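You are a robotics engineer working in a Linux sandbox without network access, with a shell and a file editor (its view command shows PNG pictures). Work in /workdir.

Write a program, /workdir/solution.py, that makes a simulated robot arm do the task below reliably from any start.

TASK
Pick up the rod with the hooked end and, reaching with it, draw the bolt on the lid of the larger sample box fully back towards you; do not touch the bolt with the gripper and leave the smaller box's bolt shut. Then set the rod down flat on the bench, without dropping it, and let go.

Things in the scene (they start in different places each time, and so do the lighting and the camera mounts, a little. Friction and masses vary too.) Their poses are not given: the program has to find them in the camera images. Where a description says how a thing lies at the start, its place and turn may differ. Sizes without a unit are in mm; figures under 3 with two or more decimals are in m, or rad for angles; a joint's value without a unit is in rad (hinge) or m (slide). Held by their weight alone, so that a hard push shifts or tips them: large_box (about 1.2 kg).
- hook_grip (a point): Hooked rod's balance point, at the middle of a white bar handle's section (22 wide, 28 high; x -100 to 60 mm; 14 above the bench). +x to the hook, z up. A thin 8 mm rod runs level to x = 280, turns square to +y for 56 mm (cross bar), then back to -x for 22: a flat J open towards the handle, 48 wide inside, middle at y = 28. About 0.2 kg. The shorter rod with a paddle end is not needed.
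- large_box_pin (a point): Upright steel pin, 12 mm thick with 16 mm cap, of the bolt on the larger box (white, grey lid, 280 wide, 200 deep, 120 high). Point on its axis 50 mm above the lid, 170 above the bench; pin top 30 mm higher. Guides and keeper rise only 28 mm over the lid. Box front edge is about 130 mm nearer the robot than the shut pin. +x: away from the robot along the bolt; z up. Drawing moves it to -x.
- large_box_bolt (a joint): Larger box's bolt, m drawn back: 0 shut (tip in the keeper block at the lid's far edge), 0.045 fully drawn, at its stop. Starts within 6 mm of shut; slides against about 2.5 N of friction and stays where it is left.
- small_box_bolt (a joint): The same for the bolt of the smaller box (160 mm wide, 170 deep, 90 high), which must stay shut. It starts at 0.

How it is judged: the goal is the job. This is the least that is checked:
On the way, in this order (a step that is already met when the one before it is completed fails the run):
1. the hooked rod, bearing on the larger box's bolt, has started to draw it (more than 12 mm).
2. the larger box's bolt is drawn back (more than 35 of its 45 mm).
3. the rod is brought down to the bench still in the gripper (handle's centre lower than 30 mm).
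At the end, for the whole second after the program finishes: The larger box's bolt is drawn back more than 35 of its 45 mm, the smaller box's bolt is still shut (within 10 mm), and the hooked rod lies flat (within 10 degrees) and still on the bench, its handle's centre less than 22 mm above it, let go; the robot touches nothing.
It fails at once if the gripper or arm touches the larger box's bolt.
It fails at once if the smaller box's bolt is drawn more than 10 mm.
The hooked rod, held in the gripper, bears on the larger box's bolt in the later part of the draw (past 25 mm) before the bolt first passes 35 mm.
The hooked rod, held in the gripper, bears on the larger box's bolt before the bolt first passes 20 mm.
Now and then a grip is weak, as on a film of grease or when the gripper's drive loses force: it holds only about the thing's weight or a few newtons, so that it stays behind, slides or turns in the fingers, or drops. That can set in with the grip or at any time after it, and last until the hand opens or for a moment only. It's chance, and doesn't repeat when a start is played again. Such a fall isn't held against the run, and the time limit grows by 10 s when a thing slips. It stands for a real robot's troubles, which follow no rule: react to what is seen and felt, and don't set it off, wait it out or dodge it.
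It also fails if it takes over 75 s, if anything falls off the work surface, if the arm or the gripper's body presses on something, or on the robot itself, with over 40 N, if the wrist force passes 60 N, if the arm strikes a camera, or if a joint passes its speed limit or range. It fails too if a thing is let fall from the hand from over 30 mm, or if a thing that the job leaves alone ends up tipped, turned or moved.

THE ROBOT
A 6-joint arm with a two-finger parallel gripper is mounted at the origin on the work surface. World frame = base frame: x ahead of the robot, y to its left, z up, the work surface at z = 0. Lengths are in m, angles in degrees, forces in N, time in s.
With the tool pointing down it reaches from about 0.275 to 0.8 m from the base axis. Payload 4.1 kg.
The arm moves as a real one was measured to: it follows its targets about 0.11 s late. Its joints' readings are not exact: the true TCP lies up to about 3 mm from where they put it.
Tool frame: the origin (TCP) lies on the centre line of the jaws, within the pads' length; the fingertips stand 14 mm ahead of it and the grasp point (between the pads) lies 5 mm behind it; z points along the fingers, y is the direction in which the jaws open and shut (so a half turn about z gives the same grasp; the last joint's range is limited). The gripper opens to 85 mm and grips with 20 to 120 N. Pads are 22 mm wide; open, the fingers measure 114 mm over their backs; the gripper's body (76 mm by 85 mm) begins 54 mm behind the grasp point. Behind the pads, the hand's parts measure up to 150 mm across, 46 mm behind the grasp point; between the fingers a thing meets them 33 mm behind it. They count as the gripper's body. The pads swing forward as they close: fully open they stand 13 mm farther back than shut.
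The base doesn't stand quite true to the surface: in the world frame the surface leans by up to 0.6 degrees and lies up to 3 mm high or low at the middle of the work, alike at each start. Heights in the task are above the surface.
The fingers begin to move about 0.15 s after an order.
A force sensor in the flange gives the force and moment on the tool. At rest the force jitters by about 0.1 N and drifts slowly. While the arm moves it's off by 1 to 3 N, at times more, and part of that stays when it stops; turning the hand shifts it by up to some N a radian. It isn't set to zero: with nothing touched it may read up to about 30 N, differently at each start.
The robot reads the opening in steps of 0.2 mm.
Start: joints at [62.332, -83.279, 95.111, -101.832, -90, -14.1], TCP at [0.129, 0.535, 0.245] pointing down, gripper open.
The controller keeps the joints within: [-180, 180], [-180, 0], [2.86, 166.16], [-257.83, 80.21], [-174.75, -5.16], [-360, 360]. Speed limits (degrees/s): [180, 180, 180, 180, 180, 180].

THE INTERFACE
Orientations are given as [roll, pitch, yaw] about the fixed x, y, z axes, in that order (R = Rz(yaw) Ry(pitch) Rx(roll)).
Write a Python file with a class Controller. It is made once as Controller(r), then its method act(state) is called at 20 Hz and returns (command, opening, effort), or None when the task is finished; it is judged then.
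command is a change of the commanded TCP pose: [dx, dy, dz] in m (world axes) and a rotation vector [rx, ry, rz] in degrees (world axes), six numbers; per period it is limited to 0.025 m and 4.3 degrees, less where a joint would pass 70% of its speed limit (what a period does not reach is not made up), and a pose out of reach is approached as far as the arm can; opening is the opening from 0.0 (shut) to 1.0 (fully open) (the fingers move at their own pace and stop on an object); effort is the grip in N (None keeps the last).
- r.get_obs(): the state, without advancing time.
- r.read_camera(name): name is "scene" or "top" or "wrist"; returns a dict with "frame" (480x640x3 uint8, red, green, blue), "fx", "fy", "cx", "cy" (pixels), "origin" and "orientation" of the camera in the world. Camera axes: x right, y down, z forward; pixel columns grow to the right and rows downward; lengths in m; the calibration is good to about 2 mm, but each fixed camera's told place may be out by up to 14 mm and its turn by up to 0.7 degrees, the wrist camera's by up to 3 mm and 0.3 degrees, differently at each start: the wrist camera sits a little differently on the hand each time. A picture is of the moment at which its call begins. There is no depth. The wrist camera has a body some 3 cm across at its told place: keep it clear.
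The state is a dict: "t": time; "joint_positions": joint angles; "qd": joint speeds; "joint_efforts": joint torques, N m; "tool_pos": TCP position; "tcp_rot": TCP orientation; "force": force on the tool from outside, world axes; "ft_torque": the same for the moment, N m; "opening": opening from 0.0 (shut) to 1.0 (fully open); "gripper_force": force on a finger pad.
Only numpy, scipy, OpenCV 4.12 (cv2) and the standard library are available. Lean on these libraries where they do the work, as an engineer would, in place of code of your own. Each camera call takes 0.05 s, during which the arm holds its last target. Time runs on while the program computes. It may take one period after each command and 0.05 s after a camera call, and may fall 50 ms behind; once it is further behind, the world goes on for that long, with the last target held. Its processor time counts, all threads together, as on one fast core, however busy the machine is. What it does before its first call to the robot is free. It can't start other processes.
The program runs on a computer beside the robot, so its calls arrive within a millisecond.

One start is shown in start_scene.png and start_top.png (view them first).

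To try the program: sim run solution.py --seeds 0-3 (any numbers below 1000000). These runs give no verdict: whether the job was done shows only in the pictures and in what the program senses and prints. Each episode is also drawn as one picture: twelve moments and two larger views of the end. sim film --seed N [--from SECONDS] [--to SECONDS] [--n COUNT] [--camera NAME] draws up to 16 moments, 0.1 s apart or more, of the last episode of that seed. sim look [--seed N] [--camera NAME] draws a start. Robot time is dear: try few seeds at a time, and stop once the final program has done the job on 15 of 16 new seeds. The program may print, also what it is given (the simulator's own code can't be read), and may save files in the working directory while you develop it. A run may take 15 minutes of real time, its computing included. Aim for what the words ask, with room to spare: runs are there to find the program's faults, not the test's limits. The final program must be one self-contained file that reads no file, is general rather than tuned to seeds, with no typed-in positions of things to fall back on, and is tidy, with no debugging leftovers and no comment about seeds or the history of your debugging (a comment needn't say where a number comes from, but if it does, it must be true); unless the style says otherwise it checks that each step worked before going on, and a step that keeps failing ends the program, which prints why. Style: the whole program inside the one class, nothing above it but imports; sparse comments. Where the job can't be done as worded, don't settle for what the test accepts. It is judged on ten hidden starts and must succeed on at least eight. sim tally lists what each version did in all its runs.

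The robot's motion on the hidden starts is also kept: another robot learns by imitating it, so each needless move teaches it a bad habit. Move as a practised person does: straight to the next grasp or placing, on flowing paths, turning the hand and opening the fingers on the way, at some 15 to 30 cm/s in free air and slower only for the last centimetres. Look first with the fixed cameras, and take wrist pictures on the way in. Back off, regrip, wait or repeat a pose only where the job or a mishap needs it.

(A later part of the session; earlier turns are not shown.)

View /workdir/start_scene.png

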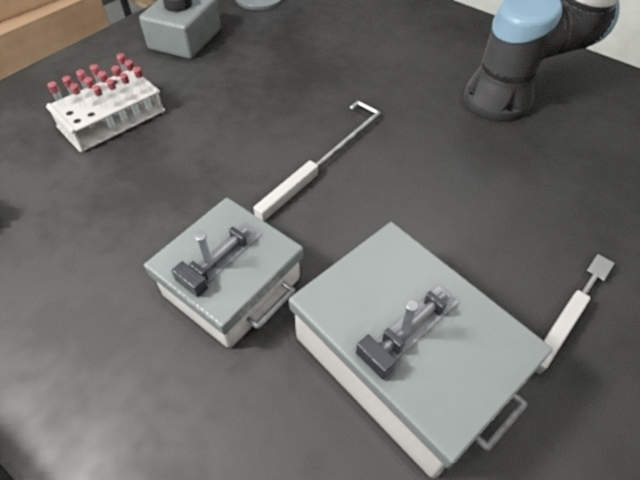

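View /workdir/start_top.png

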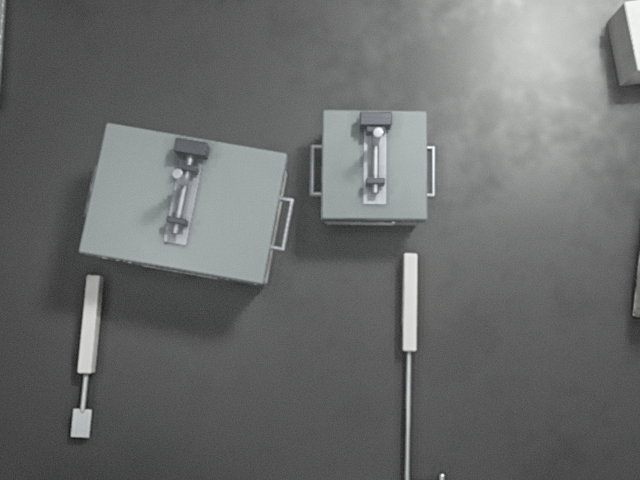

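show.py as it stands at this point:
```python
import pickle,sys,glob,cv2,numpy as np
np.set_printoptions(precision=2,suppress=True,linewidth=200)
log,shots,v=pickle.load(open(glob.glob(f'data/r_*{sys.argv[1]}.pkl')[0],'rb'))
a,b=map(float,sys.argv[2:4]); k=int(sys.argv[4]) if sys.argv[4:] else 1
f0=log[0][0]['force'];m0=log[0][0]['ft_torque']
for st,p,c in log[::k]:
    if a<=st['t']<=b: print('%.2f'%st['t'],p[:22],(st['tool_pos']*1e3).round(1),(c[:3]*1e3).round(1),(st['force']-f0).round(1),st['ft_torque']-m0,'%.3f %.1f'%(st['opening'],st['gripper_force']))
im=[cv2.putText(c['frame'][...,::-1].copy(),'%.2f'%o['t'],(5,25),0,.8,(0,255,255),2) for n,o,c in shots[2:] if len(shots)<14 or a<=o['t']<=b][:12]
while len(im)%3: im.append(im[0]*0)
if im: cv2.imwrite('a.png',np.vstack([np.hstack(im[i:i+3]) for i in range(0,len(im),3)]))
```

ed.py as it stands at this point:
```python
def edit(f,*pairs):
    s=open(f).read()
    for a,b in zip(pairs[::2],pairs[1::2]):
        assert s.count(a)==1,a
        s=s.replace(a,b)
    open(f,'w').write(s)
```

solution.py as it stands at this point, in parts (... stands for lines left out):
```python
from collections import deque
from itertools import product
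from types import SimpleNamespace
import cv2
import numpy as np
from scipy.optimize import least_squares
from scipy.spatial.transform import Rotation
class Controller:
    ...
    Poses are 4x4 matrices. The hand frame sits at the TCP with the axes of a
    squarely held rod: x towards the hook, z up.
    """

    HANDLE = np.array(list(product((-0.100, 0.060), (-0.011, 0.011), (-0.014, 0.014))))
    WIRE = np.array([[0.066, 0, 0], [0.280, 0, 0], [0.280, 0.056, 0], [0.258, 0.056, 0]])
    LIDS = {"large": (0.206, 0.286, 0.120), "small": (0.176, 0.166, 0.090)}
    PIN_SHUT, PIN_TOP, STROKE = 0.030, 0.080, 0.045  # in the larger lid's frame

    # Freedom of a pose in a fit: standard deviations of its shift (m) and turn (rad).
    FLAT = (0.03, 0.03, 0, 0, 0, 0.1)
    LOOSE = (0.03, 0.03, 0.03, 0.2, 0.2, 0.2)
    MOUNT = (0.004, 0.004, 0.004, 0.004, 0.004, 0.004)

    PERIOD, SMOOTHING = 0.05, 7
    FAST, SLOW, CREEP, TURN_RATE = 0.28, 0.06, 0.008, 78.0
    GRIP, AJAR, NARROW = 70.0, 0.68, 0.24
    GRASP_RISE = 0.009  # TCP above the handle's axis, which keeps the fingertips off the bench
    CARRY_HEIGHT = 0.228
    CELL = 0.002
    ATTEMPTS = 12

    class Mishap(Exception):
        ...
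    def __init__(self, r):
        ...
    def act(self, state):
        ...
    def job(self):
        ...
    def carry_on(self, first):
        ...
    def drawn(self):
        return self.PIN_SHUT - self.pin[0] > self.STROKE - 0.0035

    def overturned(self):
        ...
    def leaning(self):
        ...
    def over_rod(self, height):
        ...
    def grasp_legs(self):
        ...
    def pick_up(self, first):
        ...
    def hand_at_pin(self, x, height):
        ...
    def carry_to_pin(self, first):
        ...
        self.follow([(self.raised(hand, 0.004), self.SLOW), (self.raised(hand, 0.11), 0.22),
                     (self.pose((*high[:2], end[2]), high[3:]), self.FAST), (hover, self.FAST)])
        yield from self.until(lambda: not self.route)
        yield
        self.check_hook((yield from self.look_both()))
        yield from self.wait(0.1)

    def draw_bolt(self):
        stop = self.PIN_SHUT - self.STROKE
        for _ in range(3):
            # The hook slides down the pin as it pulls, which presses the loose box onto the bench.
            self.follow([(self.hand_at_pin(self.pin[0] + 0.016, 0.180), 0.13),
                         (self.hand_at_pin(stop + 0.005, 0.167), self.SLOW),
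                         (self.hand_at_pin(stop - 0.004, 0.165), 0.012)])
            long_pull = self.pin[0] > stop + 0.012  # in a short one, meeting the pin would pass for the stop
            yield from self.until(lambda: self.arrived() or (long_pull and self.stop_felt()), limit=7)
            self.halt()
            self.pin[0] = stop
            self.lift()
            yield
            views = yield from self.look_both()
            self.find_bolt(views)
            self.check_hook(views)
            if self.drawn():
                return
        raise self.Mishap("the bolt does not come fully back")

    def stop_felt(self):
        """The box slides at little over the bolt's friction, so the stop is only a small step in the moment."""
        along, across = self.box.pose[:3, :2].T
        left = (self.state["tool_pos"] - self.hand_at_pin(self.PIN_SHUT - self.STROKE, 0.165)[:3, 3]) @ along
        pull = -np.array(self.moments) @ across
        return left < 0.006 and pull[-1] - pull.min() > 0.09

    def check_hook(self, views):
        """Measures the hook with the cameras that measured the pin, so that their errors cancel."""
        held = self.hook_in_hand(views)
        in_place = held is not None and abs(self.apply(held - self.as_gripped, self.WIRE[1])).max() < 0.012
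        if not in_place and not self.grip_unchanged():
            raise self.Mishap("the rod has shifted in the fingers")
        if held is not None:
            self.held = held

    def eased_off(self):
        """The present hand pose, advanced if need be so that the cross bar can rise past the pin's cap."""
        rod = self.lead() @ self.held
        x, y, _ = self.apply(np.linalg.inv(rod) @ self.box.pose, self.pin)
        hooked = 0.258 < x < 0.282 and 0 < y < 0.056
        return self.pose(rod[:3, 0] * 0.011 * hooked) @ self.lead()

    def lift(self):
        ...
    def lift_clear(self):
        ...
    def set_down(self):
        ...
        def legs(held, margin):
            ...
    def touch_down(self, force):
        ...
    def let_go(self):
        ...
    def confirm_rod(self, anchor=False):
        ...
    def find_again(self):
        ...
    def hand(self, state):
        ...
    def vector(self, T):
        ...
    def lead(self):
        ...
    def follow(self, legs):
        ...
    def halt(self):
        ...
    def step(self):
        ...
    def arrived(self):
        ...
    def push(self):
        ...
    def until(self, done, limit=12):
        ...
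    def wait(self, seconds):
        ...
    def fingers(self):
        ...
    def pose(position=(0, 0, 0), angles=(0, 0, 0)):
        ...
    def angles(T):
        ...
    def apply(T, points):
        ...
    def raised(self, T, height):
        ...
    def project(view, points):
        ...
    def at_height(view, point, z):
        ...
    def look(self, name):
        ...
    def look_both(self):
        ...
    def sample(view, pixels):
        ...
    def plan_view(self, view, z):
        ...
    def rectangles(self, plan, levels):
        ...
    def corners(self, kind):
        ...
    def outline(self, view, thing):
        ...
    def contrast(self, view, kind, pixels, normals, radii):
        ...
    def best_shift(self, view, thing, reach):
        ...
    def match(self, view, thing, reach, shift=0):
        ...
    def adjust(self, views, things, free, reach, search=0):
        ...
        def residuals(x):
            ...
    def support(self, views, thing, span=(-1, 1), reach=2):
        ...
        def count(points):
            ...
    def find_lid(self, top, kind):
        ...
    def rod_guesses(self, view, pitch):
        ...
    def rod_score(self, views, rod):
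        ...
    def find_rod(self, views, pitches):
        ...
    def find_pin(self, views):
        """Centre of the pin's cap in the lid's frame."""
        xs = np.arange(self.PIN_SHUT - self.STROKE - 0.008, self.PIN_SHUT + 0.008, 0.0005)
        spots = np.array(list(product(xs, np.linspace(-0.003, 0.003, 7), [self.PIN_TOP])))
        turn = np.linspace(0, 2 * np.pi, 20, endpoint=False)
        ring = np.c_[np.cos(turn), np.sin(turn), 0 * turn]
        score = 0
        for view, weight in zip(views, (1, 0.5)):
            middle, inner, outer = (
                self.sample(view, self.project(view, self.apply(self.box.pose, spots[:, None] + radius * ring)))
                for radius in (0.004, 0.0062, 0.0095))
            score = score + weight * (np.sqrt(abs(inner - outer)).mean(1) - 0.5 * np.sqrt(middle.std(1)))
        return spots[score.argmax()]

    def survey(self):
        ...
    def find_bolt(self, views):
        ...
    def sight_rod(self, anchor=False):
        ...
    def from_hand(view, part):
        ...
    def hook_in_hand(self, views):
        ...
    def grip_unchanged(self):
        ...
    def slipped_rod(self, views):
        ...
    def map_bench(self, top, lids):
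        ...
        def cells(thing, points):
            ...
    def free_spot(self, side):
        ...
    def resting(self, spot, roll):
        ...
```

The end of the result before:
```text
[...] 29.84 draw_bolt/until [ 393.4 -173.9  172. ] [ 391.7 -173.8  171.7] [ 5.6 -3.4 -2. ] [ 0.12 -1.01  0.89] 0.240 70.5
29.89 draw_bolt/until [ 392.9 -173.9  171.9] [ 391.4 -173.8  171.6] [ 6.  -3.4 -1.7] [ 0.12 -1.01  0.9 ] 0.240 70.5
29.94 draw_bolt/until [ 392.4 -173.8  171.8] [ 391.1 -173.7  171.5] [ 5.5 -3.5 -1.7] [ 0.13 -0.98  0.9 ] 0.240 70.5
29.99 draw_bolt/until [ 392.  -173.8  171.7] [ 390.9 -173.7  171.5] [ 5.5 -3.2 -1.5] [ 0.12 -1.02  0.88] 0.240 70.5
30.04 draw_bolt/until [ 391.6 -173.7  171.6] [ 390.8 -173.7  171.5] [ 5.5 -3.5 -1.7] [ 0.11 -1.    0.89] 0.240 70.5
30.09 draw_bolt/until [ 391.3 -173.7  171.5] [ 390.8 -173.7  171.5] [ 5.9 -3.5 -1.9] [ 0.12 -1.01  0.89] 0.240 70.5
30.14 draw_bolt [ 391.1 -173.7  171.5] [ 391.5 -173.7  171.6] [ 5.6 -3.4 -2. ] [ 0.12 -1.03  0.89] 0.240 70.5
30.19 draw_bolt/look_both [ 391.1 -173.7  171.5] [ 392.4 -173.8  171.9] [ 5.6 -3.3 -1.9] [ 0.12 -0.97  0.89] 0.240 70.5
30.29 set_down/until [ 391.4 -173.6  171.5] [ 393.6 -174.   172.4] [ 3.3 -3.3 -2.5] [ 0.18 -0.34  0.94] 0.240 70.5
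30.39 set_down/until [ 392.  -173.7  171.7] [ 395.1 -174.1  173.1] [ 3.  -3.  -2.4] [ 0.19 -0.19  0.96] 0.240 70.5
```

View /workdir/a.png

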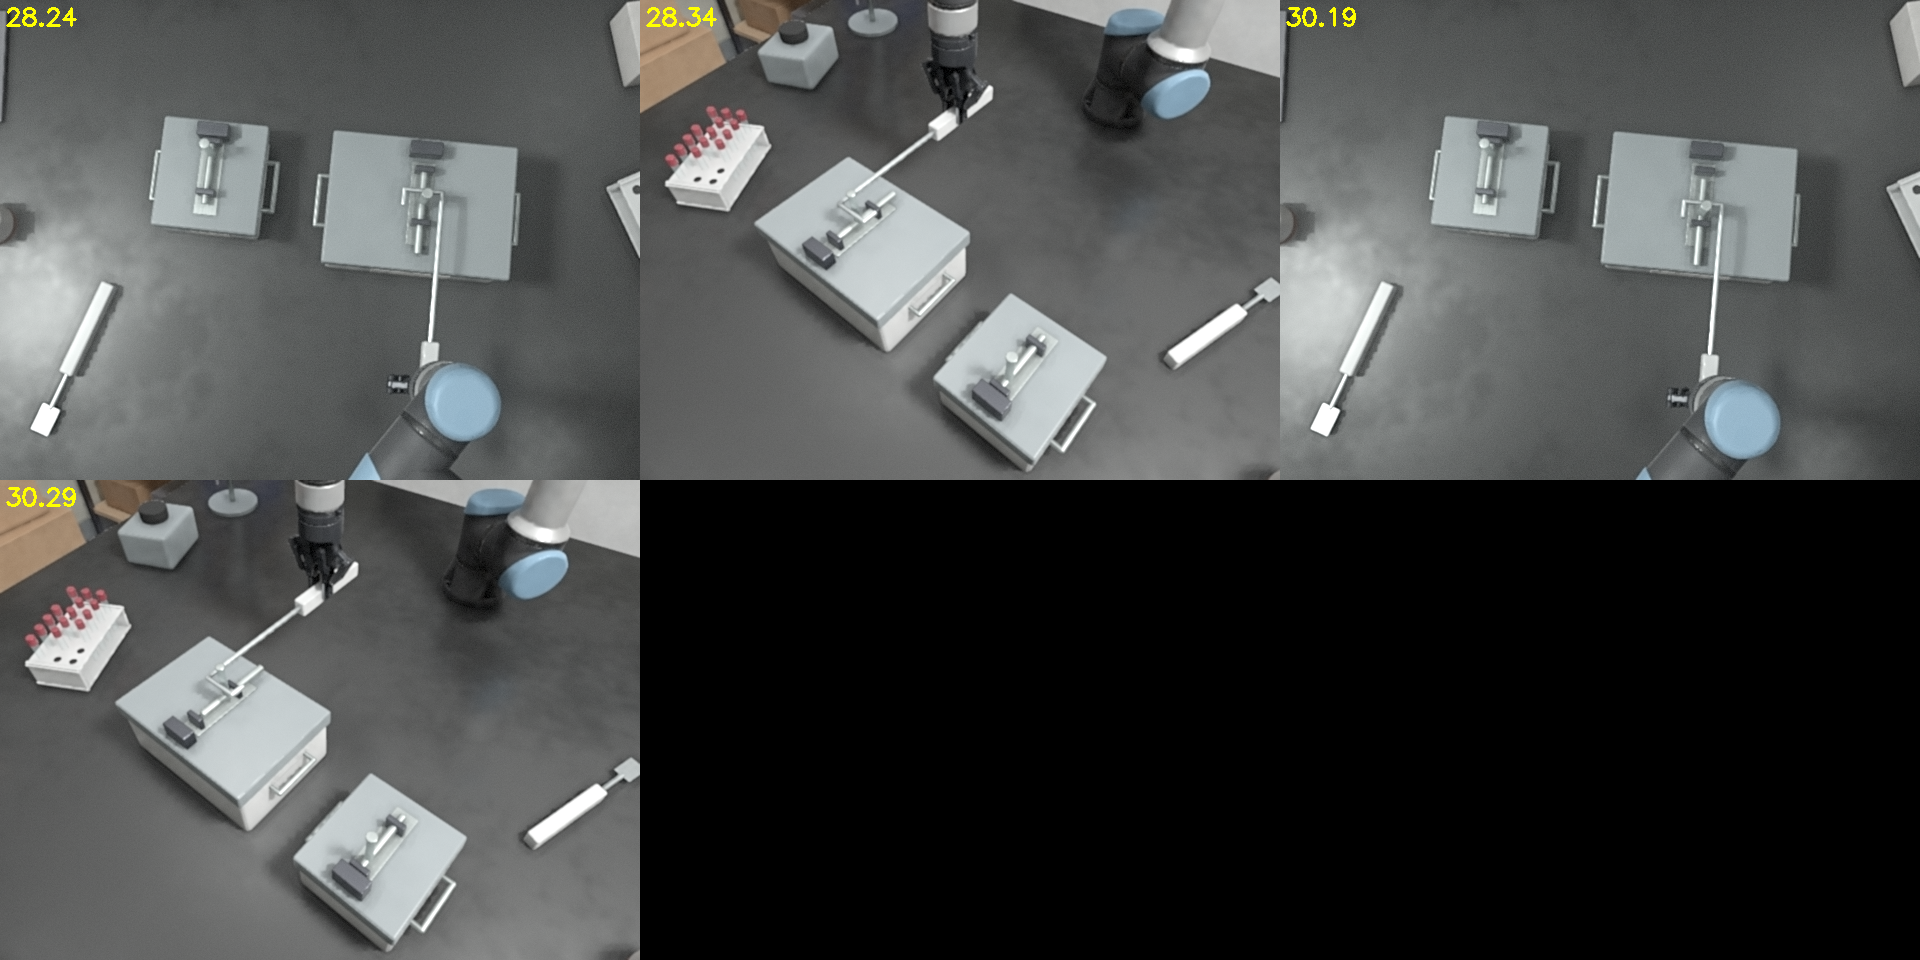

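```bash
cd /workdir; cp solution.py v2.bak; python3 - <<'E'
s=open('solution.py').read()
a=s.index('    def draw_bolt');b=s.index('    def check_hook')
s=s[:a]+'''    def draw_bolt(self):
        stop = self.PIN_SHUT - self.STROKE
        for _ in range(3):
            height = yield from self.seat_hook()
            at_stop = self.hand_at_pin(stop, height)
            self.follow([(self.hand_at_pin(min(stop + 0.004, self.pin[0] - 0.005), height), 0.05),
                         (self.hand_at_pin(stop - 0.004, height), 0.012)])
            yield from self.until(lambda: self.arrived() or self.stop_felt(at_stop))
            self.halt()
            self.pin[0] = stop
            self.lift()
            yield from self.wait(0.35)
            views = yield from self.look_both()
            self.find_bolt(views)
            self.check_hook(views)
            if self.drawn():
                return
        raise self.Mishap("the bolt does not come fully back")

    def seat_hook(self):
        """Sinks the cross bar behind the pin onto the bolt and returns the height at which it presses lightly.

        Without that load the loose box can slide as easily as its bolt.
        """
        x = self.pin[0]
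        self.follow([(self.hand_at_pin(x + 0.013, 0.168), 0.15), (self.hand_at_pin(x - 0.001, 0.157), 0.035),
                     (self.hand_at_pin(x - 0.008, 0.133), 0.018)])
        yield from self.until(lambda: len(self.route) < 2, limit=7)
        if not (yield from self.touch_down(2)):
            raise self.Mishap("the bolt was not felt under the hook")
        return self.lead()[2, 3] - self.hand_at_pin(x, 0)[2, 3] - 0.001

    def stop_felt(self, at_stop):
        """The stop shows more clearly in the wrist's moment than in its force."""
        along, across = self.box.pose[:3, :2].T
        pull = -np.array(self.moments) @ across
        return (self.state["tool_pos"] - at_stop[:3, 3]) @ along < 0.005 and pull[-1] - pull.min() > 0.15

'''+s[b:]
open('solution.py','w').write(s)
E
python3 mkdev.py; sim run dev.py --seeds 13; python3 show.py $(ls -t data | head -1 | sed 's/r_//;s/.pkl//') 8.4 12
```

```text
seed 13: ran (17.53 s, 0.33 s of it while the program computed)
  peaks (forces smoothed over 0.04 s; joint_speed as a share of its limit): {'wrist_N': 6.6, 'joint_speed': 0.43}
  printed:
    tag 15087_455_290
       rod (array([  0.465,  -0.195,   0.017,   1.666,  -0.68 , 183.13 ]), 0.9)
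       drawn 5.5 y 0 boxshift [0. 0.]
    0.00 pick_up
       sight True [-0.007  -0.0119 -0.0056  0.      0.     -0.4929] 0.021
       sight True [0.0014 0.0034 0.0031 0.     0.     0.0146] 0.022
    4.93 carry_to_pin
       held (array([-0.0025, -0.0017, -0.0081]), array([-0., -0., -0.])) 0.012
    7.98 draw_bolt
       drawn 44.5 y -1 boxshift [-0.9  0. ]
       held (array([-0.0048, -0.0012, -0.007 ]), array([-0. ,  0. ,  0.2])) 0.012
    12.08 set_down
       firm True [-0.1  2.4  0.7] [-0.  -0.8 -0.1]
       firm True [-0.3  2.4 -0.3] [-0.  -0.4 -0.1]
       touch at 0.7 mm
    14.93 let_go
       drawn 44.0 y 0 boxshift [-0.9  0.1]
       sight True [ 0.0012  0.003   0.0006  0.      0.     -0.1619] 0.021
    Done: the bolt is drawn and the rod lies on the bench.
    16.13 
seed 13 drawn, picture: /workdir/pics/film_31_13.png
1 run
8.43 draw_bolt/seat_hook/un [ 466.5 -183.1  205. ] [ 465.3 -182.3  184.8] [ 3.5 -2.4 -1.6] [ 0.19 -0.24  0.95] 0.240 70.1
8.48 draw_bolt/seat_hook/un [ 466.1 -182.8  198. ] [ 464.6 -182.1  179.9] [ 2.7 -3.1 -2.6] [ 0.19 -0.24  0.96] 0.240 70.1
8.53 draw_bolt/seat_hook/un [ 465.7 -182.6  191.4] [ 463.7 -181.9  175.9] [ 3.  -3.  -2.8] [ 0.19 -0.23  0.96] 0.240 70.1
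8.58 draw_bolt/seat_hook/un [ 465.1 -182.3  185.6] [ 462.7 -181.8  172.8] [ 3.  -2.9 -3. ] [ 0.2  -0.24  0.97] 0.240 70.1
8.63 draw_bolt/seat_hook/un [ 464.4 -182.1  180.7] [ 461.5 -181.6  170.7] [ 3.6 -3.1 -2.2] [ 0.19 -0.25  0.95] 0.240 70.1
8.68 draw_bolt/seat_hook/un [ 463.5 -181.9  176.6] [ 460.1 -181.4  169.5] [ 3.4 -3.  -2.2] [ 0.19 -0.25  0.95] 0.240 70.1
8.73 draw_bolt/seat_hook/un [ 462.5 -181.7  173.5] [ 458.8 -181.3  168.4] [ 3.4 -3.3 -2. ] [ 0.19 -0.25  0.95] 0.240 70.1
8.78 draw_bolt/seat_hook/un [ 461.3 -181.5  171.2] [ 457.4 -181.1  167.3] [ 2.9 -2.7 -2.3] [ 0.19 -0.24  0.97] 0.240 70.1
8.83 draw_bolt/seat_hook/un [ 460.  -181.4  169.6] [ 456.  -181.   166.2] [ 2.7 -3.  -2.3] [ 0.18 -0.24  0.96] 0.240 70.1
8.88 draw_bolt/seat_hook/un [ 458.7 -181.2  168.4] [ 454.8 -180.8  165.2] [ 2.5 -3.1 -2. ] [ 0.19 -0.24  0.97] 0.240 70.1
8.93 draw_bolt/seat_hook/to [ 457.4 -181.1  167.2] [ 453.7 -180.7  164.1] [ 2.3 -2.7 -2.4] [ 0.18 -0.23  0.96] 0.240 70.1
8.98 draw_bolt/seat_hook/to [ 456.1 -180.9  166.1] [ 452.7 -180.6  163.1] [ 2.5 -3.  -2.2] [ 0.19 -0.23  0.97] 0.240 70.1
9.03 draw_bolt/seat_hook/to [ 454.9 -180.8  165.1] [ 451.9 -180.5  162.2] [ 3.3 -2.9 -2.4] [ 0.2  -0.21  0.96] 0.240 70.1
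9.08 draw_bolt/seat_hook/to [ 453.8 -180.7  164. ] [ 451.3 -180.5  161.2] [ 2.7 -2.9 -2. ] [ 0.2  -0.22  0.97] 0.240 70.1
9.13 draw_bolt/seat_hook/to [ 452.8 -180.6  163. ] [ 450.9 -180.4  160.3] [ 2.8 -3.4 -1.8] [ 0.19 -0.22  0.97] 0.240 70.1
9.18 draw_bolt/seat_hook/to [ 452.  -180.5  162.1] [ 450.5 -180.4  159.4] [ 5.1 -3.  -2.1] [ 0.18 -0.87  0.94] 0.240 70.1
9.23 draw_bolt/seat_hook/to [ 451.6 -180.4  161.3] [ 450.3 -180.3  158.6] [ 5.5 -3.4 -1.9] [ 0.17 -1.02  0.94] 0.240 70.1
9.28 draw_bolt/seat_hook/to [ 451.2 -180.4  160.4] [ 450.  -180.3  157.7] [ 5.2 -3.6 -1.8] [ 0.12 -1.    0.89] 0.240 70.1
9.33 draw_bolt/seat_hook/to [ 450.8 -180.4  159.5] [ 449.8 -180.3  156.8] [ 5.3 -3.5 -2. ] [ 0.13 -1.    0.89] 0.240 70.1
9.38 draw_bolt/seat_hook/to [ 450.5 -180.3  158.6] [ 449.5 -180.3  156. ] [ 5.3 -3.3 -1.9] [ 0.12 -1.    0.89] 0.240 70.1
9.43 draw_bolt/seat_hook/to [ 450.2 -180.3  157.8] [ 449.3 -180.2  155.1] [ 5.3 -3.6 -1.9] [ 0.13 -1.    0.9 ] 0.240 70.1
9.48 draw_bolt/seat_hook/to [ 450.  -180.3  156.9] [ 449.  -180.2  154.3] [ 5.3 -3.4 -1.6] [ 0.12 -1.01  0.89] 0.240 70.1
9.53 draw_bolt/seat_hook/to [ 449.7 -180.2  156. ] [ 448.8 -180.2  153.4] [ 5.5 -4.  -1.4] [ 0.12 -1.01  0.89] 0.240 70.1
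9.58 draw_bolt/seat_hook/to [ 449.5 -180.2  155.2] [ 448.5 -180.2  152.5] [ 5.2 -3.3 -1.4] [ 0.12 -1.01  0.9 ] 0.240 70.1
9.63 draw_bolt/seat_hook/to [ 449.2 -180.2  154.3] [ 448.3 -180.1  151.7] [ 5.5 -3.1 -1.5] [ 0.14 -1.02  0.91] 0.240 70.1
9.68 draw_bolt/seat_hook/to [ 449.  -180.2  153.4] [ 448.  -180.1  150.8] [ 5.7 -3.4 -1.2] [ 0.12 -1.02  0.9 ] 0.240 70.1
9.73 draw_bolt/seat_hook/to [ 448.7 -180.1  152.6] [ 447.8 -180.1  149.9] [ 5.6 -3.3 -1.1] [ 0.11 -1.01  0.89] 0.240 70.1
9.78 draw_bolt/seat_hook/to [ 448.5 -180.1  151.7] [ 447.5 -180.   149.1] [ 5.5 -3.3 -1.1] [ 0.12 -1.02  0.9 ] 0.240 70.1
9.83 draw_bolt/seat_hook/to [ 448.2 -180.1  150.9] [ 447.3 -180.   148.2] [ 5.8 -3.2 -1.4] [ 0.12 -1.02  0.9 ] 0.240 70.1
9.88 draw_bolt/seat_hook/to [ 448.  -180.1  150. ] [ 447.  -180.   147.3] [ 5.6 -3.1 -1.3] [ 0.12 -1.01  0.91] 0.240 70.1
9.93 draw_bolt/seat_hook/to [ 447.7 -180.   149.1] [ 446.8 -180.   146.5] [ 5.7 -3.4 -1.3] [ 0.13 -1.01  0.89] 0.240 70.1
9.98 draw_bolt/seat_hook/to [ 447.5 -180.   148.3] [ 446.5 -179.9  145.6] [ 5.5 -3.4 -1.4] [ 0.11 -1.02  0.9 ] 0.240 70.1
10.03 draw_bolt/seat_hook/to [ 447.2 -180.   147.4] [ 446.3 -179.9  144.8] [ 5.4 -3.2 -1.5] [ 0.12 -1.01  0.9 ] 0.240 70.1
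10.08 draw_bolt/seat_hook/to [ 447.  -179.9  146.5] [ 446.  -179.9  143.9] [ 5.4 -3.5 -1.5] [ 0.12 -1.02  0.9 ] 0.240 70.1
10.13 draw_bolt/seat_hook/to [ 446.7 -179.9  145.7] [ 445.8 -179.8  143. ] [ 5.5 -3.4 -1.1] [ 0.15 -1.16  0.91] 0.240 70.2
10.18 draw_bolt/seat_hook/to [ 446.5 -179.9  144.9] [ 445.5 -179.8  142.2] [ 5.5 -3.  -1. ] [ 0.15 -1.29  0.93] 0.240 70.3
10.23 draw_bolt/seat_hook/to [ 446.3 -179.9  144.1] [ 445.3 -179.8  141.3] [ 5.8 -2.8 -0.2] [ 0.16 -1.43  0.95] 0.240 70.4
10.28 draw_bolt/seat_hook/to [ 446.1 -179.9  143.3] [ 445.1 -179.8  140.5] [ 5.3 -3.1  0.7] [ 0.15 -1.54  0.95] 0.240 70.4
10.33 draw_bolt/seat_hook/to [ 446.  -179.9  142.5] [ 444.9 -179.7  139.9] [ 5.  -3.2  0.5] [ 0.17 -1.67  0.95] 0.240 70.5
10.38 draw_bolt/until [ 445.8 -179.9  141.7] [ 445.4 -179.8  141.7] [ 5.3 -3.3  1.3] [ 0.17 -1.79  0.95] 0.240 70.5
10.43 draw_bolt/until [ 445.6 -179.8  141.1] [ 444.7 -179.7  141.7] [ 5.1 -3.2  0.9] [ 0.15 -1.88  0.94] 0.240 70.6
10.48 draw_bolt/until [ 445.6 -179.8  141.2] [ 443.6 -179.6  141.6] [ 5.1 -3.2  1.3] [ 0.16 -1.77  0.95] 0.240 70.6
10.53 draw_bolt/until [ 445.5 -179.8  141.6] [ 442.2 -179.5  141.6] [ 5.5 -3.1  1.4] [ 0.17 -1.81  0.97] 0.240 70.5
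10.58 draw_bolt/until [ 444.9 -179.8  141.8] [ 440.4 -179.3  141.5] [ 5.8 -3.4  1. ] [ 0.16 -1.77  0.94] 0.240 70.5
10.63 draw_bolt/until [ 443.9 -179.7  141.9] [ 438.3 -179.   141.5] [ 6.3 -3.7  0.7] [ 0.15 -1.76  0.93] 0.240 70.5
10.68 draw_bolt/until [ 442.5 -179.5  141.8] [ 435.8 -178.8  141.4] [ 5.9 -3.2  0.8] [ 0.16 -1.78  0.93] 0.240 70.5
10.73 draw_bolt/until [ 440.8 -179.3  141.8] [ 433.3 -178.5  141.3] [ 6.1 -2.8  0.6] [ 0.17 -1.79  0.97] 0.240 70.5
10.78 draw_bolt/until [ 438.7 -179.1  141.7] [ 430.9 -178.2  141.2] [ 6.2 -3.4  0. ] [ 0.15 -1.81  0.95] 0.240 70.5
10.83 draw_bolt/until [ 436.4 -178.9  141.7] [ 428.4 -177.9  141.1] [ 6.  -3.   0.4] [ 0.14 -1.81  0.93] 0.240 70.5
10.88 draw_bolt/until [ 434.  -178.6  141.6] [ 425.9 -177.6  141. ] [ 5.9 -3.1  0.9] [ 0.14 -1.83  0.93] 0.240 70.5
10.93 draw_bolt/until [ 431.6 -178.3  141.5] [ 423.5 -177.4  140.9] [ 6.  -3.2  1.2] [ 0.13 -1.85  0.92] 0.240 70.5
10.98 draw_bolt/until [ 429.1 -178.   141.5] [ 421.5 -177.1  140.9] [ 6.  -3.2  0.8] [ 0.14 -1.87  0.93] 0.240 70.5
11.03 draw_bolt/until [ 426.7 -177.8  141.4] [ 419.7 -176.9  140.8] [ 5.7 -2.9  0.9] [ 0.14 -1.87  0.93] 0.240 70.5
11.08 draw_bolt/until [ 424.4 -177.5  141.3] [ 418.1 -176.8  140.8] [ 5.5 -2.5  1.4] [ 0.15 -1.87  0.93] 0.240 70.5
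11.13 draw_bolt/until [ 422.3 -177.3  141.3] [ 416.8 -176.6  140.7] [ 5.7 -3.4  1. ] [ 0.15 -1.88  0.93] 0.240 70.5
11.18 draw_bolt/until [ 420.5 -177.1  141.2] [ 415.8 -176.5  140.7] [ 5.8 -3.5  0.7] [ 0.15 -1.87  0.93] 0.240 70.5
11.23 draw_bolt/until [ 419.  -176.9  141.2] [ 415.1 -176.4  140.7] [ 6.  -3.1  1.1] [ 0.14 -1.86  0.93] 0.240 70.5
11.28 draw_bolt/until [ 417.7 -176.8  141.2] [ 414.5 -176.4  140.7] [ 6.  -2.8  1.5] [ 0.15 -1.89  0.95] 0.240 70.5
11.33 draw_bolt/until [ 416.7 -176.7  141.1] [ 413.9 -176.3  140.7] [ 5.7 -3.   1.4] [ 0.13 -1.88  0.93] 0.240 70.5
11.38 draw_bolt/until [ 415.8 -176.6  141.1] [ 413.3 -176.2  140.7] [ 6.  -3.3  1.1] [ 0.13 -1.89  0.93] 0.240 70.6
11.43 draw_bolt/until [ 415.1 -176.5  141.1] [ 412.7 -176.2  140.7] [ 6.  -3.4  1.4] [ 0.13 -1.89  0.91] 0.240 70.6
11.48 draw_bolt/until [ 414.5 -176.4  141.1] [ 412.1 -176.1  140.7] [ 5.4 -3.2  1.2] [ 0.13 -1.89  0.92] 0.240 70.6
11.53 draw_bolt/until [ 413.9 -176.4  141.1] [ 411.5 -176.   140.7] [ 5.6 -3.3  1.4] [ 0.13 -1.9   0.92] 0.240 70.6
11.58 draw_bolt/until [ 413.3 -176.3  141.1] [ 410.9 -176.   140.7] [ 5.6 -3.3  1.2] [ 0.12 -1.9   0.91] 0.240 70.6
11.63 draw_bolt/wait [ 412.7 -176.2  141.1] [ 413.1 -176.3  141.3] [ 6.2 -3.5  1.1] [ 0.12 -2.05  0.9 ] 0.240 70.6
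11.68 draw_bolt/wait [ 412.2 -176.2  141.1] [ 413.9 -176.4  141.6] [ 5.2 -3.7  1.1] [ 0.13 -1.83  0.9 ] 0.240 70.6
11.73 draw_bolt/wait [ 412.5 -176.2  141.2] [ 415.1 -176.5  142. ] [ 2.7 -3.   0.9] [ 0.17 -1.11  0.94] 0.240 70.6
11.78 draw_bolt/wait [ 413.2 -176.3  141.5] [ 416.7 -176.7  142.7] [ 1.8 -3.1  1. ] [ 0.2  -0.98  0.98] 0.240 70.6
11.83 draw_bolt/wait [ 414.2 -176.4  141.8] [ 418.3 -176.8  144.7] [ 2.2 -3.   0.3] [ 0.21 -0.91  0.96] 0.240 70.5
11.88 draw_bolt/wait [ 415.4 -176.5  142.3] [ 419.8 -177.   147.9] [ 2.5 -3.5 -0.1] [ 0.19 -0.86  0.96] 0.240 70.5
11.93 draw_bolt/wait [ 416.7 -176.7  143.3] [ 421.4 -177.2  152.5] [ 3.  -3.  -0.9] [ 0.18 -0.72  0.96] 0.240 70.5
11.98 draw_bolt/look_both [ 418.1 -176.8  145.2] [ 422.5 -177.3  158.2] [ 2.7 -3.4 -2.7] [ 0.19 -0.47  0.96] 0.240 70.2
```

```bash
cd /workdir; python3 - <<'E'
from ed import edit
edit('solution.py','(self.hand_at_pin(x - 0.008, 0.133), 0.018)])','(self.hand_at_pin(max(x - 0.013, self.PIN_DRAWN), 0.120), 0.03)])',
'''        return self.lead()[2, 3] - self.hand_at_pin(x, 0)[2, 3] - 0.001
''','''        self.trail.extend([self.commanded] * self.SMOOTHING)
        return self.commanded[2] - self.hand_at_pin(x, 0)[2, 3]
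''','touch_down(2))','touch_down(1.8))',
'PIN_SHUT, PIN_TOP, STROKE = 0.030, 0.080, 0.045','PIN_SHUT, PIN_DRAWN, PIN_TOP = 0.030, -0.015, 0.080',
'stop = self.PIN_SHUT - self.STROKE','stop = self.PIN_DRAWN','self.PIN_SHUT - self.pin[0] > self.STROKE - 0.0035','self.pin[0] < self.PIN_DRAWN + 0.0035',
'self.PIN_SHUT - self.STROKE - 0.008','self.PIN_DRAWN - 0.008','= 70.0, 0.68','= 90.0, 0.68',
'min(stop + 0.004, self.pin[0] - 0.005)','np.clip(self.pin[0] - 0.010, stop, stop + 0.004)')
E
python3 -m pyflakes solution.py; grep -n STROKE solution.py; python3 mkdev.py; sim run dev.py --seeds 20-25 | grep -v 'drawn, pic'
```

```text
seed 20: ran (19.22 s, 0.72 s of it while the program computed)
  peaks (forces smoothed over 0.04 s; joint_speed as a share of its limit): {'wrist_N': 6.61, 'joint_speed': 0.43}
  printed:
    tag 15170_184_1295
       rod (array([  0.483,  -0.194,   0.015,   5.299,  -2.025, 180.291]), 0.86)
       drawn 2.5 y 1 boxshift [0. 0.]
    0.00 pick_up
       sight True [ 0.0037  0.0031 -0.0062  0.      0.     -0.4218] 0.024
       sight True [ 0.0018  0.0027  0.0046  0.      0.     -0.1911] 0.02
    4.97 carry_to_pin
       held (array([-0.0013,  0.0017, -0.0031]), array([-0. ,  0. ,  0.6])) 0.016
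    8.18 draw_bolt
       drawn 44.0 y 0 boxshift [-0.7 -0. ]
       held (array([-0.0029,  0.0002, -0.0049]), array([-0. ,  0. ,  0.4])) 0.016
    11.72 set_down
       firm False [-1.1  0.8 -3.5] [-0.  -0.6  0.1]
       drawn 44.5 y 0 boxshift [-0.8 -0.1]
       firm False [-1.1  0.8 -3.5] [-0.  -0.6  0.1]
       slipped [-0.0006  0.0011 -0.0103] [-0.  -1.9  0.4]
       touch at 0.7 mm
    16.62 let_go
       drawn 44.5 y 0 boxshift [-0.7 -0.1]
       sight True [-0.0002 -0.0003 -0.001   0.      0.     -0.5322] 0.019
    Done: the bolt is drawn and the rod lies on the bench.
    17.82 
seed 21: ran (16.78 s, 0.38 s of it while the program computed)
  peaks (forces smoothed over 0.04 s; joint_speed as a share of its limit): {'wrist_N': 7.04, 'joint_speed': 0.47}
  printed:
    tag 15170_191_746
       rod (array([  0.488,  -0.161,   0.012,   2.675,   0.433, 179.296]), 0.94)
       drawn 2.5 y 0 boxshift [0. 0.]
    0.00 pick_up
       sight True [-0.0102 -0.0053 -0.0058  0.      0.     -0.2188] 0.021
       sight True [ 0.0016  0.0029  0.0028  0.      0.     -0.062 ] 0.019
    4.88 carry_to_pin
       held (array([ 0.0038,  0.001 , -0.0065]), array([-0. , -0. , -0.2])) 0.013
    7.88 draw_bolt
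       drawn 44.5 y 0 boxshift [-0.8  0.2]
       held (array([ 0.0003,  0.0015, -0.0067]), array([-0. ,  0. ,  0.3])) 0.016
    11.28 set_down
       firm True [-0.3  0.9 -1.3] [-0.  -0.1 -0. ]
       firm True [-0.2  1.  -0.7] [-0.  -0.2 -0. ]
       touch at 1.7 mm
    14.18 let_go
       drawn 43.5 y 0 boxshift [-0.9  0.2]
       sight True [ 0.001   0.0009  0.0007  0.      0.     -0.0742] 0.021
    Done: the bolt is drawn and the rod lies on the bench.
    15.38 
seed 22: ran (28.33 s, 0.38 s of it while the program computed)
  peaks (forces smoothed over 0.04 s; joint_speed as a share of its limit): {'wrist_N': 9.56, 'joint_speed': 0.41}
  printed:
    tag 15170_188_502
       rod (array([  0.505,  -0.275,   0.017,   0.95 ,  -0.626, 171.598]), 0.92)
       drawn 3.0 y 0 boxshift [0. 0.]
    0.00 pick_up
       sight True [-0.0042 -0.0034 -0.0083  0.      0.     -0.2754] 0.023
       sight True [ 0.0014  0.0031  0.004   0.      0.     -0.1197] 0.023
    5.28 carry_to_pin
       held (array([-0.0018, -0.0012, -0.0138]), array([-0. ,  0. ,  0.8])) 0.016
    8.73 draw_bolt
       drawn 45.5 y -1 boxshift [-0.8 -0.2]
       held (array([-0.0049, -0.0012, -0.0142]), array([-0. ,  0. ,  0.9])) 0.008
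    12.03 set_down
       firm True [-0.4  1.2 -1.7] [-0.   0.   0.2]
       firm True [-0.5  1.2 -1.9] [-0.   0.2  0.1]
       touch at 2.7 mm
    14.63 let_go
       drawn 5.0 y 1 boxshift [-0.9 -0.2]
       sight True [-0.0005  0.002  -0.0004  0.      0.      0.1903] 0.019
    15.83 pick_up
       sight True [-0.0001  0.      0.      0.      0.     -0.0198] 0.018
    17.38 carry_to_pin
       held (array([-0.0058, -0.0009, -0.01  ]), array([ 0. , -0. ,  0.4])) 0.016
    19.08 draw_bolt
       drawn 45.5 y -1 boxshift [-1.  -0.2]
       held (array([-0.0045, -0.0002, -0.0089]), array([ 0. , -0. ,  0.4])) 0.012
    22.73 set_down
       firm True [ 0.6  1.1 -0.5] [ 0.   0.2 -0.1]
       firm True [0.8 1.2 0.3] [ 0.   0.1 -0.1]
       touch at -0.5 mm
    25.73 let_go
       drawn 45.5 y 1 boxshift [-1.  -0.3]
       sight True [ 0.0009  0.0014 -0.0001  0.      0.      0.0168] 0.023
    Done: the bolt is drawn and the rod lies on the bench.
    26.93 
seed 23: ran (16.85 s, 0.4 s of it while the program computed)
  peaks (forces smoothed over 0.04 s; joint_speed as a share of its limit): {'wrist_N': 7.75, 'joint_speed': 0.32}
  printed:
    tag 15170_189_1582
       rod (array([  0.487,  -0.15 ,   0.014,   3.677,   0.7  , 200.895]), 0.95)
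       drawn 3.5 y 0 boxshift [0. 0.]
    0.00 pick_up
       sight True [-0.0059  0.0038 -0.0029  0.      0.     -0.3121] 0.019
       sight True [ 0.0016  0.0027  0.0022  0.      0.     -0.1421] 0.022
    4.85 carry_to_pin
       held (array([-0.0014,  0.0013, -0.0052]), array([-0. ,  0. ,  0.4])) 0.012
    7.75 draw_bolt
       drawn 46.0 y -1 boxshift [-0.2 -0. ]
       held (array([ 0.0006,  0.0009, -0.0042]), array([-0. ,  0. ,  0.4])) 0.012
    11.50 set_down
       firm True [-0.3  1.2 -0.6] [-0.  -0.6  0. ]
       firm True [-0.6  1.1 -2.4] [-0.   0.  -0.1]
       touch at 1.1 mm
    14.25 let_go
       drawn 46.0 y 0 boxshift [-0.2  0. ]
       sight True [ 0.0004  0.0013 -0.0006  0.      0.      0.0158] 0.022
    Done: the bolt is drawn and the rod lies on the bench.
    15.45 
seed 24: ran (17.57 s, 0.37 s of it while the program computed)
  peaks (forces smoothed over 0.04 s; joint_speed as a share of its limit): {'wrist_N': 7.44, 'joint_speed': 0.43}
  printed:
    tag 15187_443_229
       rod (array([  0.497,  -0.199,   0.019,   0.378,  -0.965, 177.919]), 0.92)
       drawn 5.0 y -2 boxshift [0. 0.]
    0.00 pick_up
       sight True [-0.0081 -0.0137 -0.008   0.      0.     -0.5784] 0.026
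       sight True [ 0.0023  0.0023  0.0037  0.      0.     -0.1298] 0.025
    5.07 carry_to_pin
       held (array([-0.001 ,  0.0025, -0.0075]), array([-0. ,  0. ,  0.7])) 0.012
    8.27 draw_bolt
       drawn 45.5 y -2 boxshift [-0.1  0. ]
       held (array([ 0.0002,  0.0023, -0.0083]), array([-0. ,  0. ,  0.7])) 0.012
    12.02 set_down
       firm True [-0.3 -1.3 -1. ] [-0.  -0.   0.2]
       firm True [-0.4 -1.5 -0.9] [-0.  -0.1  0.1]
       touch at 0.7 mm
    14.97 let_go
       drawn 45.0 y 0 boxshift [-0.1 -0.1]
       sight True [ 0.0004 -0.0012  0.0004  0.      0.      0.4531] 0.017
    Done: the bolt is drawn and the rod lies on the bench.
    16.17 
seed 25: ran (16.64 s, 0.34 s of it while the program computed)
  peaks (forces smoothed over 0.04 s; joint_speed as a share of its limit): {'wrist_N': 8.72, 'joint_speed': 0.4}
  printed:
    tag 15187_462_94
       rod (array([  0.474,  -0.089,   0.018,   6.068,   0.501, 208.795]), 0.97)
       drawn 2.0 y 0 boxshift [0. 0.]
    0.00 pick_up
       sight True [-0.0065  0.0069 -0.0052  0.      0.     -0.3878] 0.024
       sight True [ 0.0012  0.0022  0.002   0.      0.     -0.1237] 0.024
    4.59 carry_to_pin
       held (array([-0.0053, -0.0004, -0.0069]), array([-0. ,  0. ,  1.5])) 0.012
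    7.34 draw_bolt
       drawn 45.5 y 0 boxshift [-0.2  0.1]
       held (array([-0.0051,  0.001 , -0.0071]), array([-0.,  0.,  1.])) 0.012
    11.14 set_down
       firm True [ 0.1 -0.9 -0.2] [-0.  -0.3  0.2]
       firm True [-0.2 -1.1 -1.6] [-0.  -0.1  0. ]
       touch at 1.4 mm
    14.04 let_go
       drawn 45.0 y 0 boxshift [-0.2  0. ]
       sight True [-0.0012 -0.0006  0.0005  0.      0.      0.0666] 0.018
    Done: the bolt is drawn and the rod lies on the bench.
    15.24 
6 run
```

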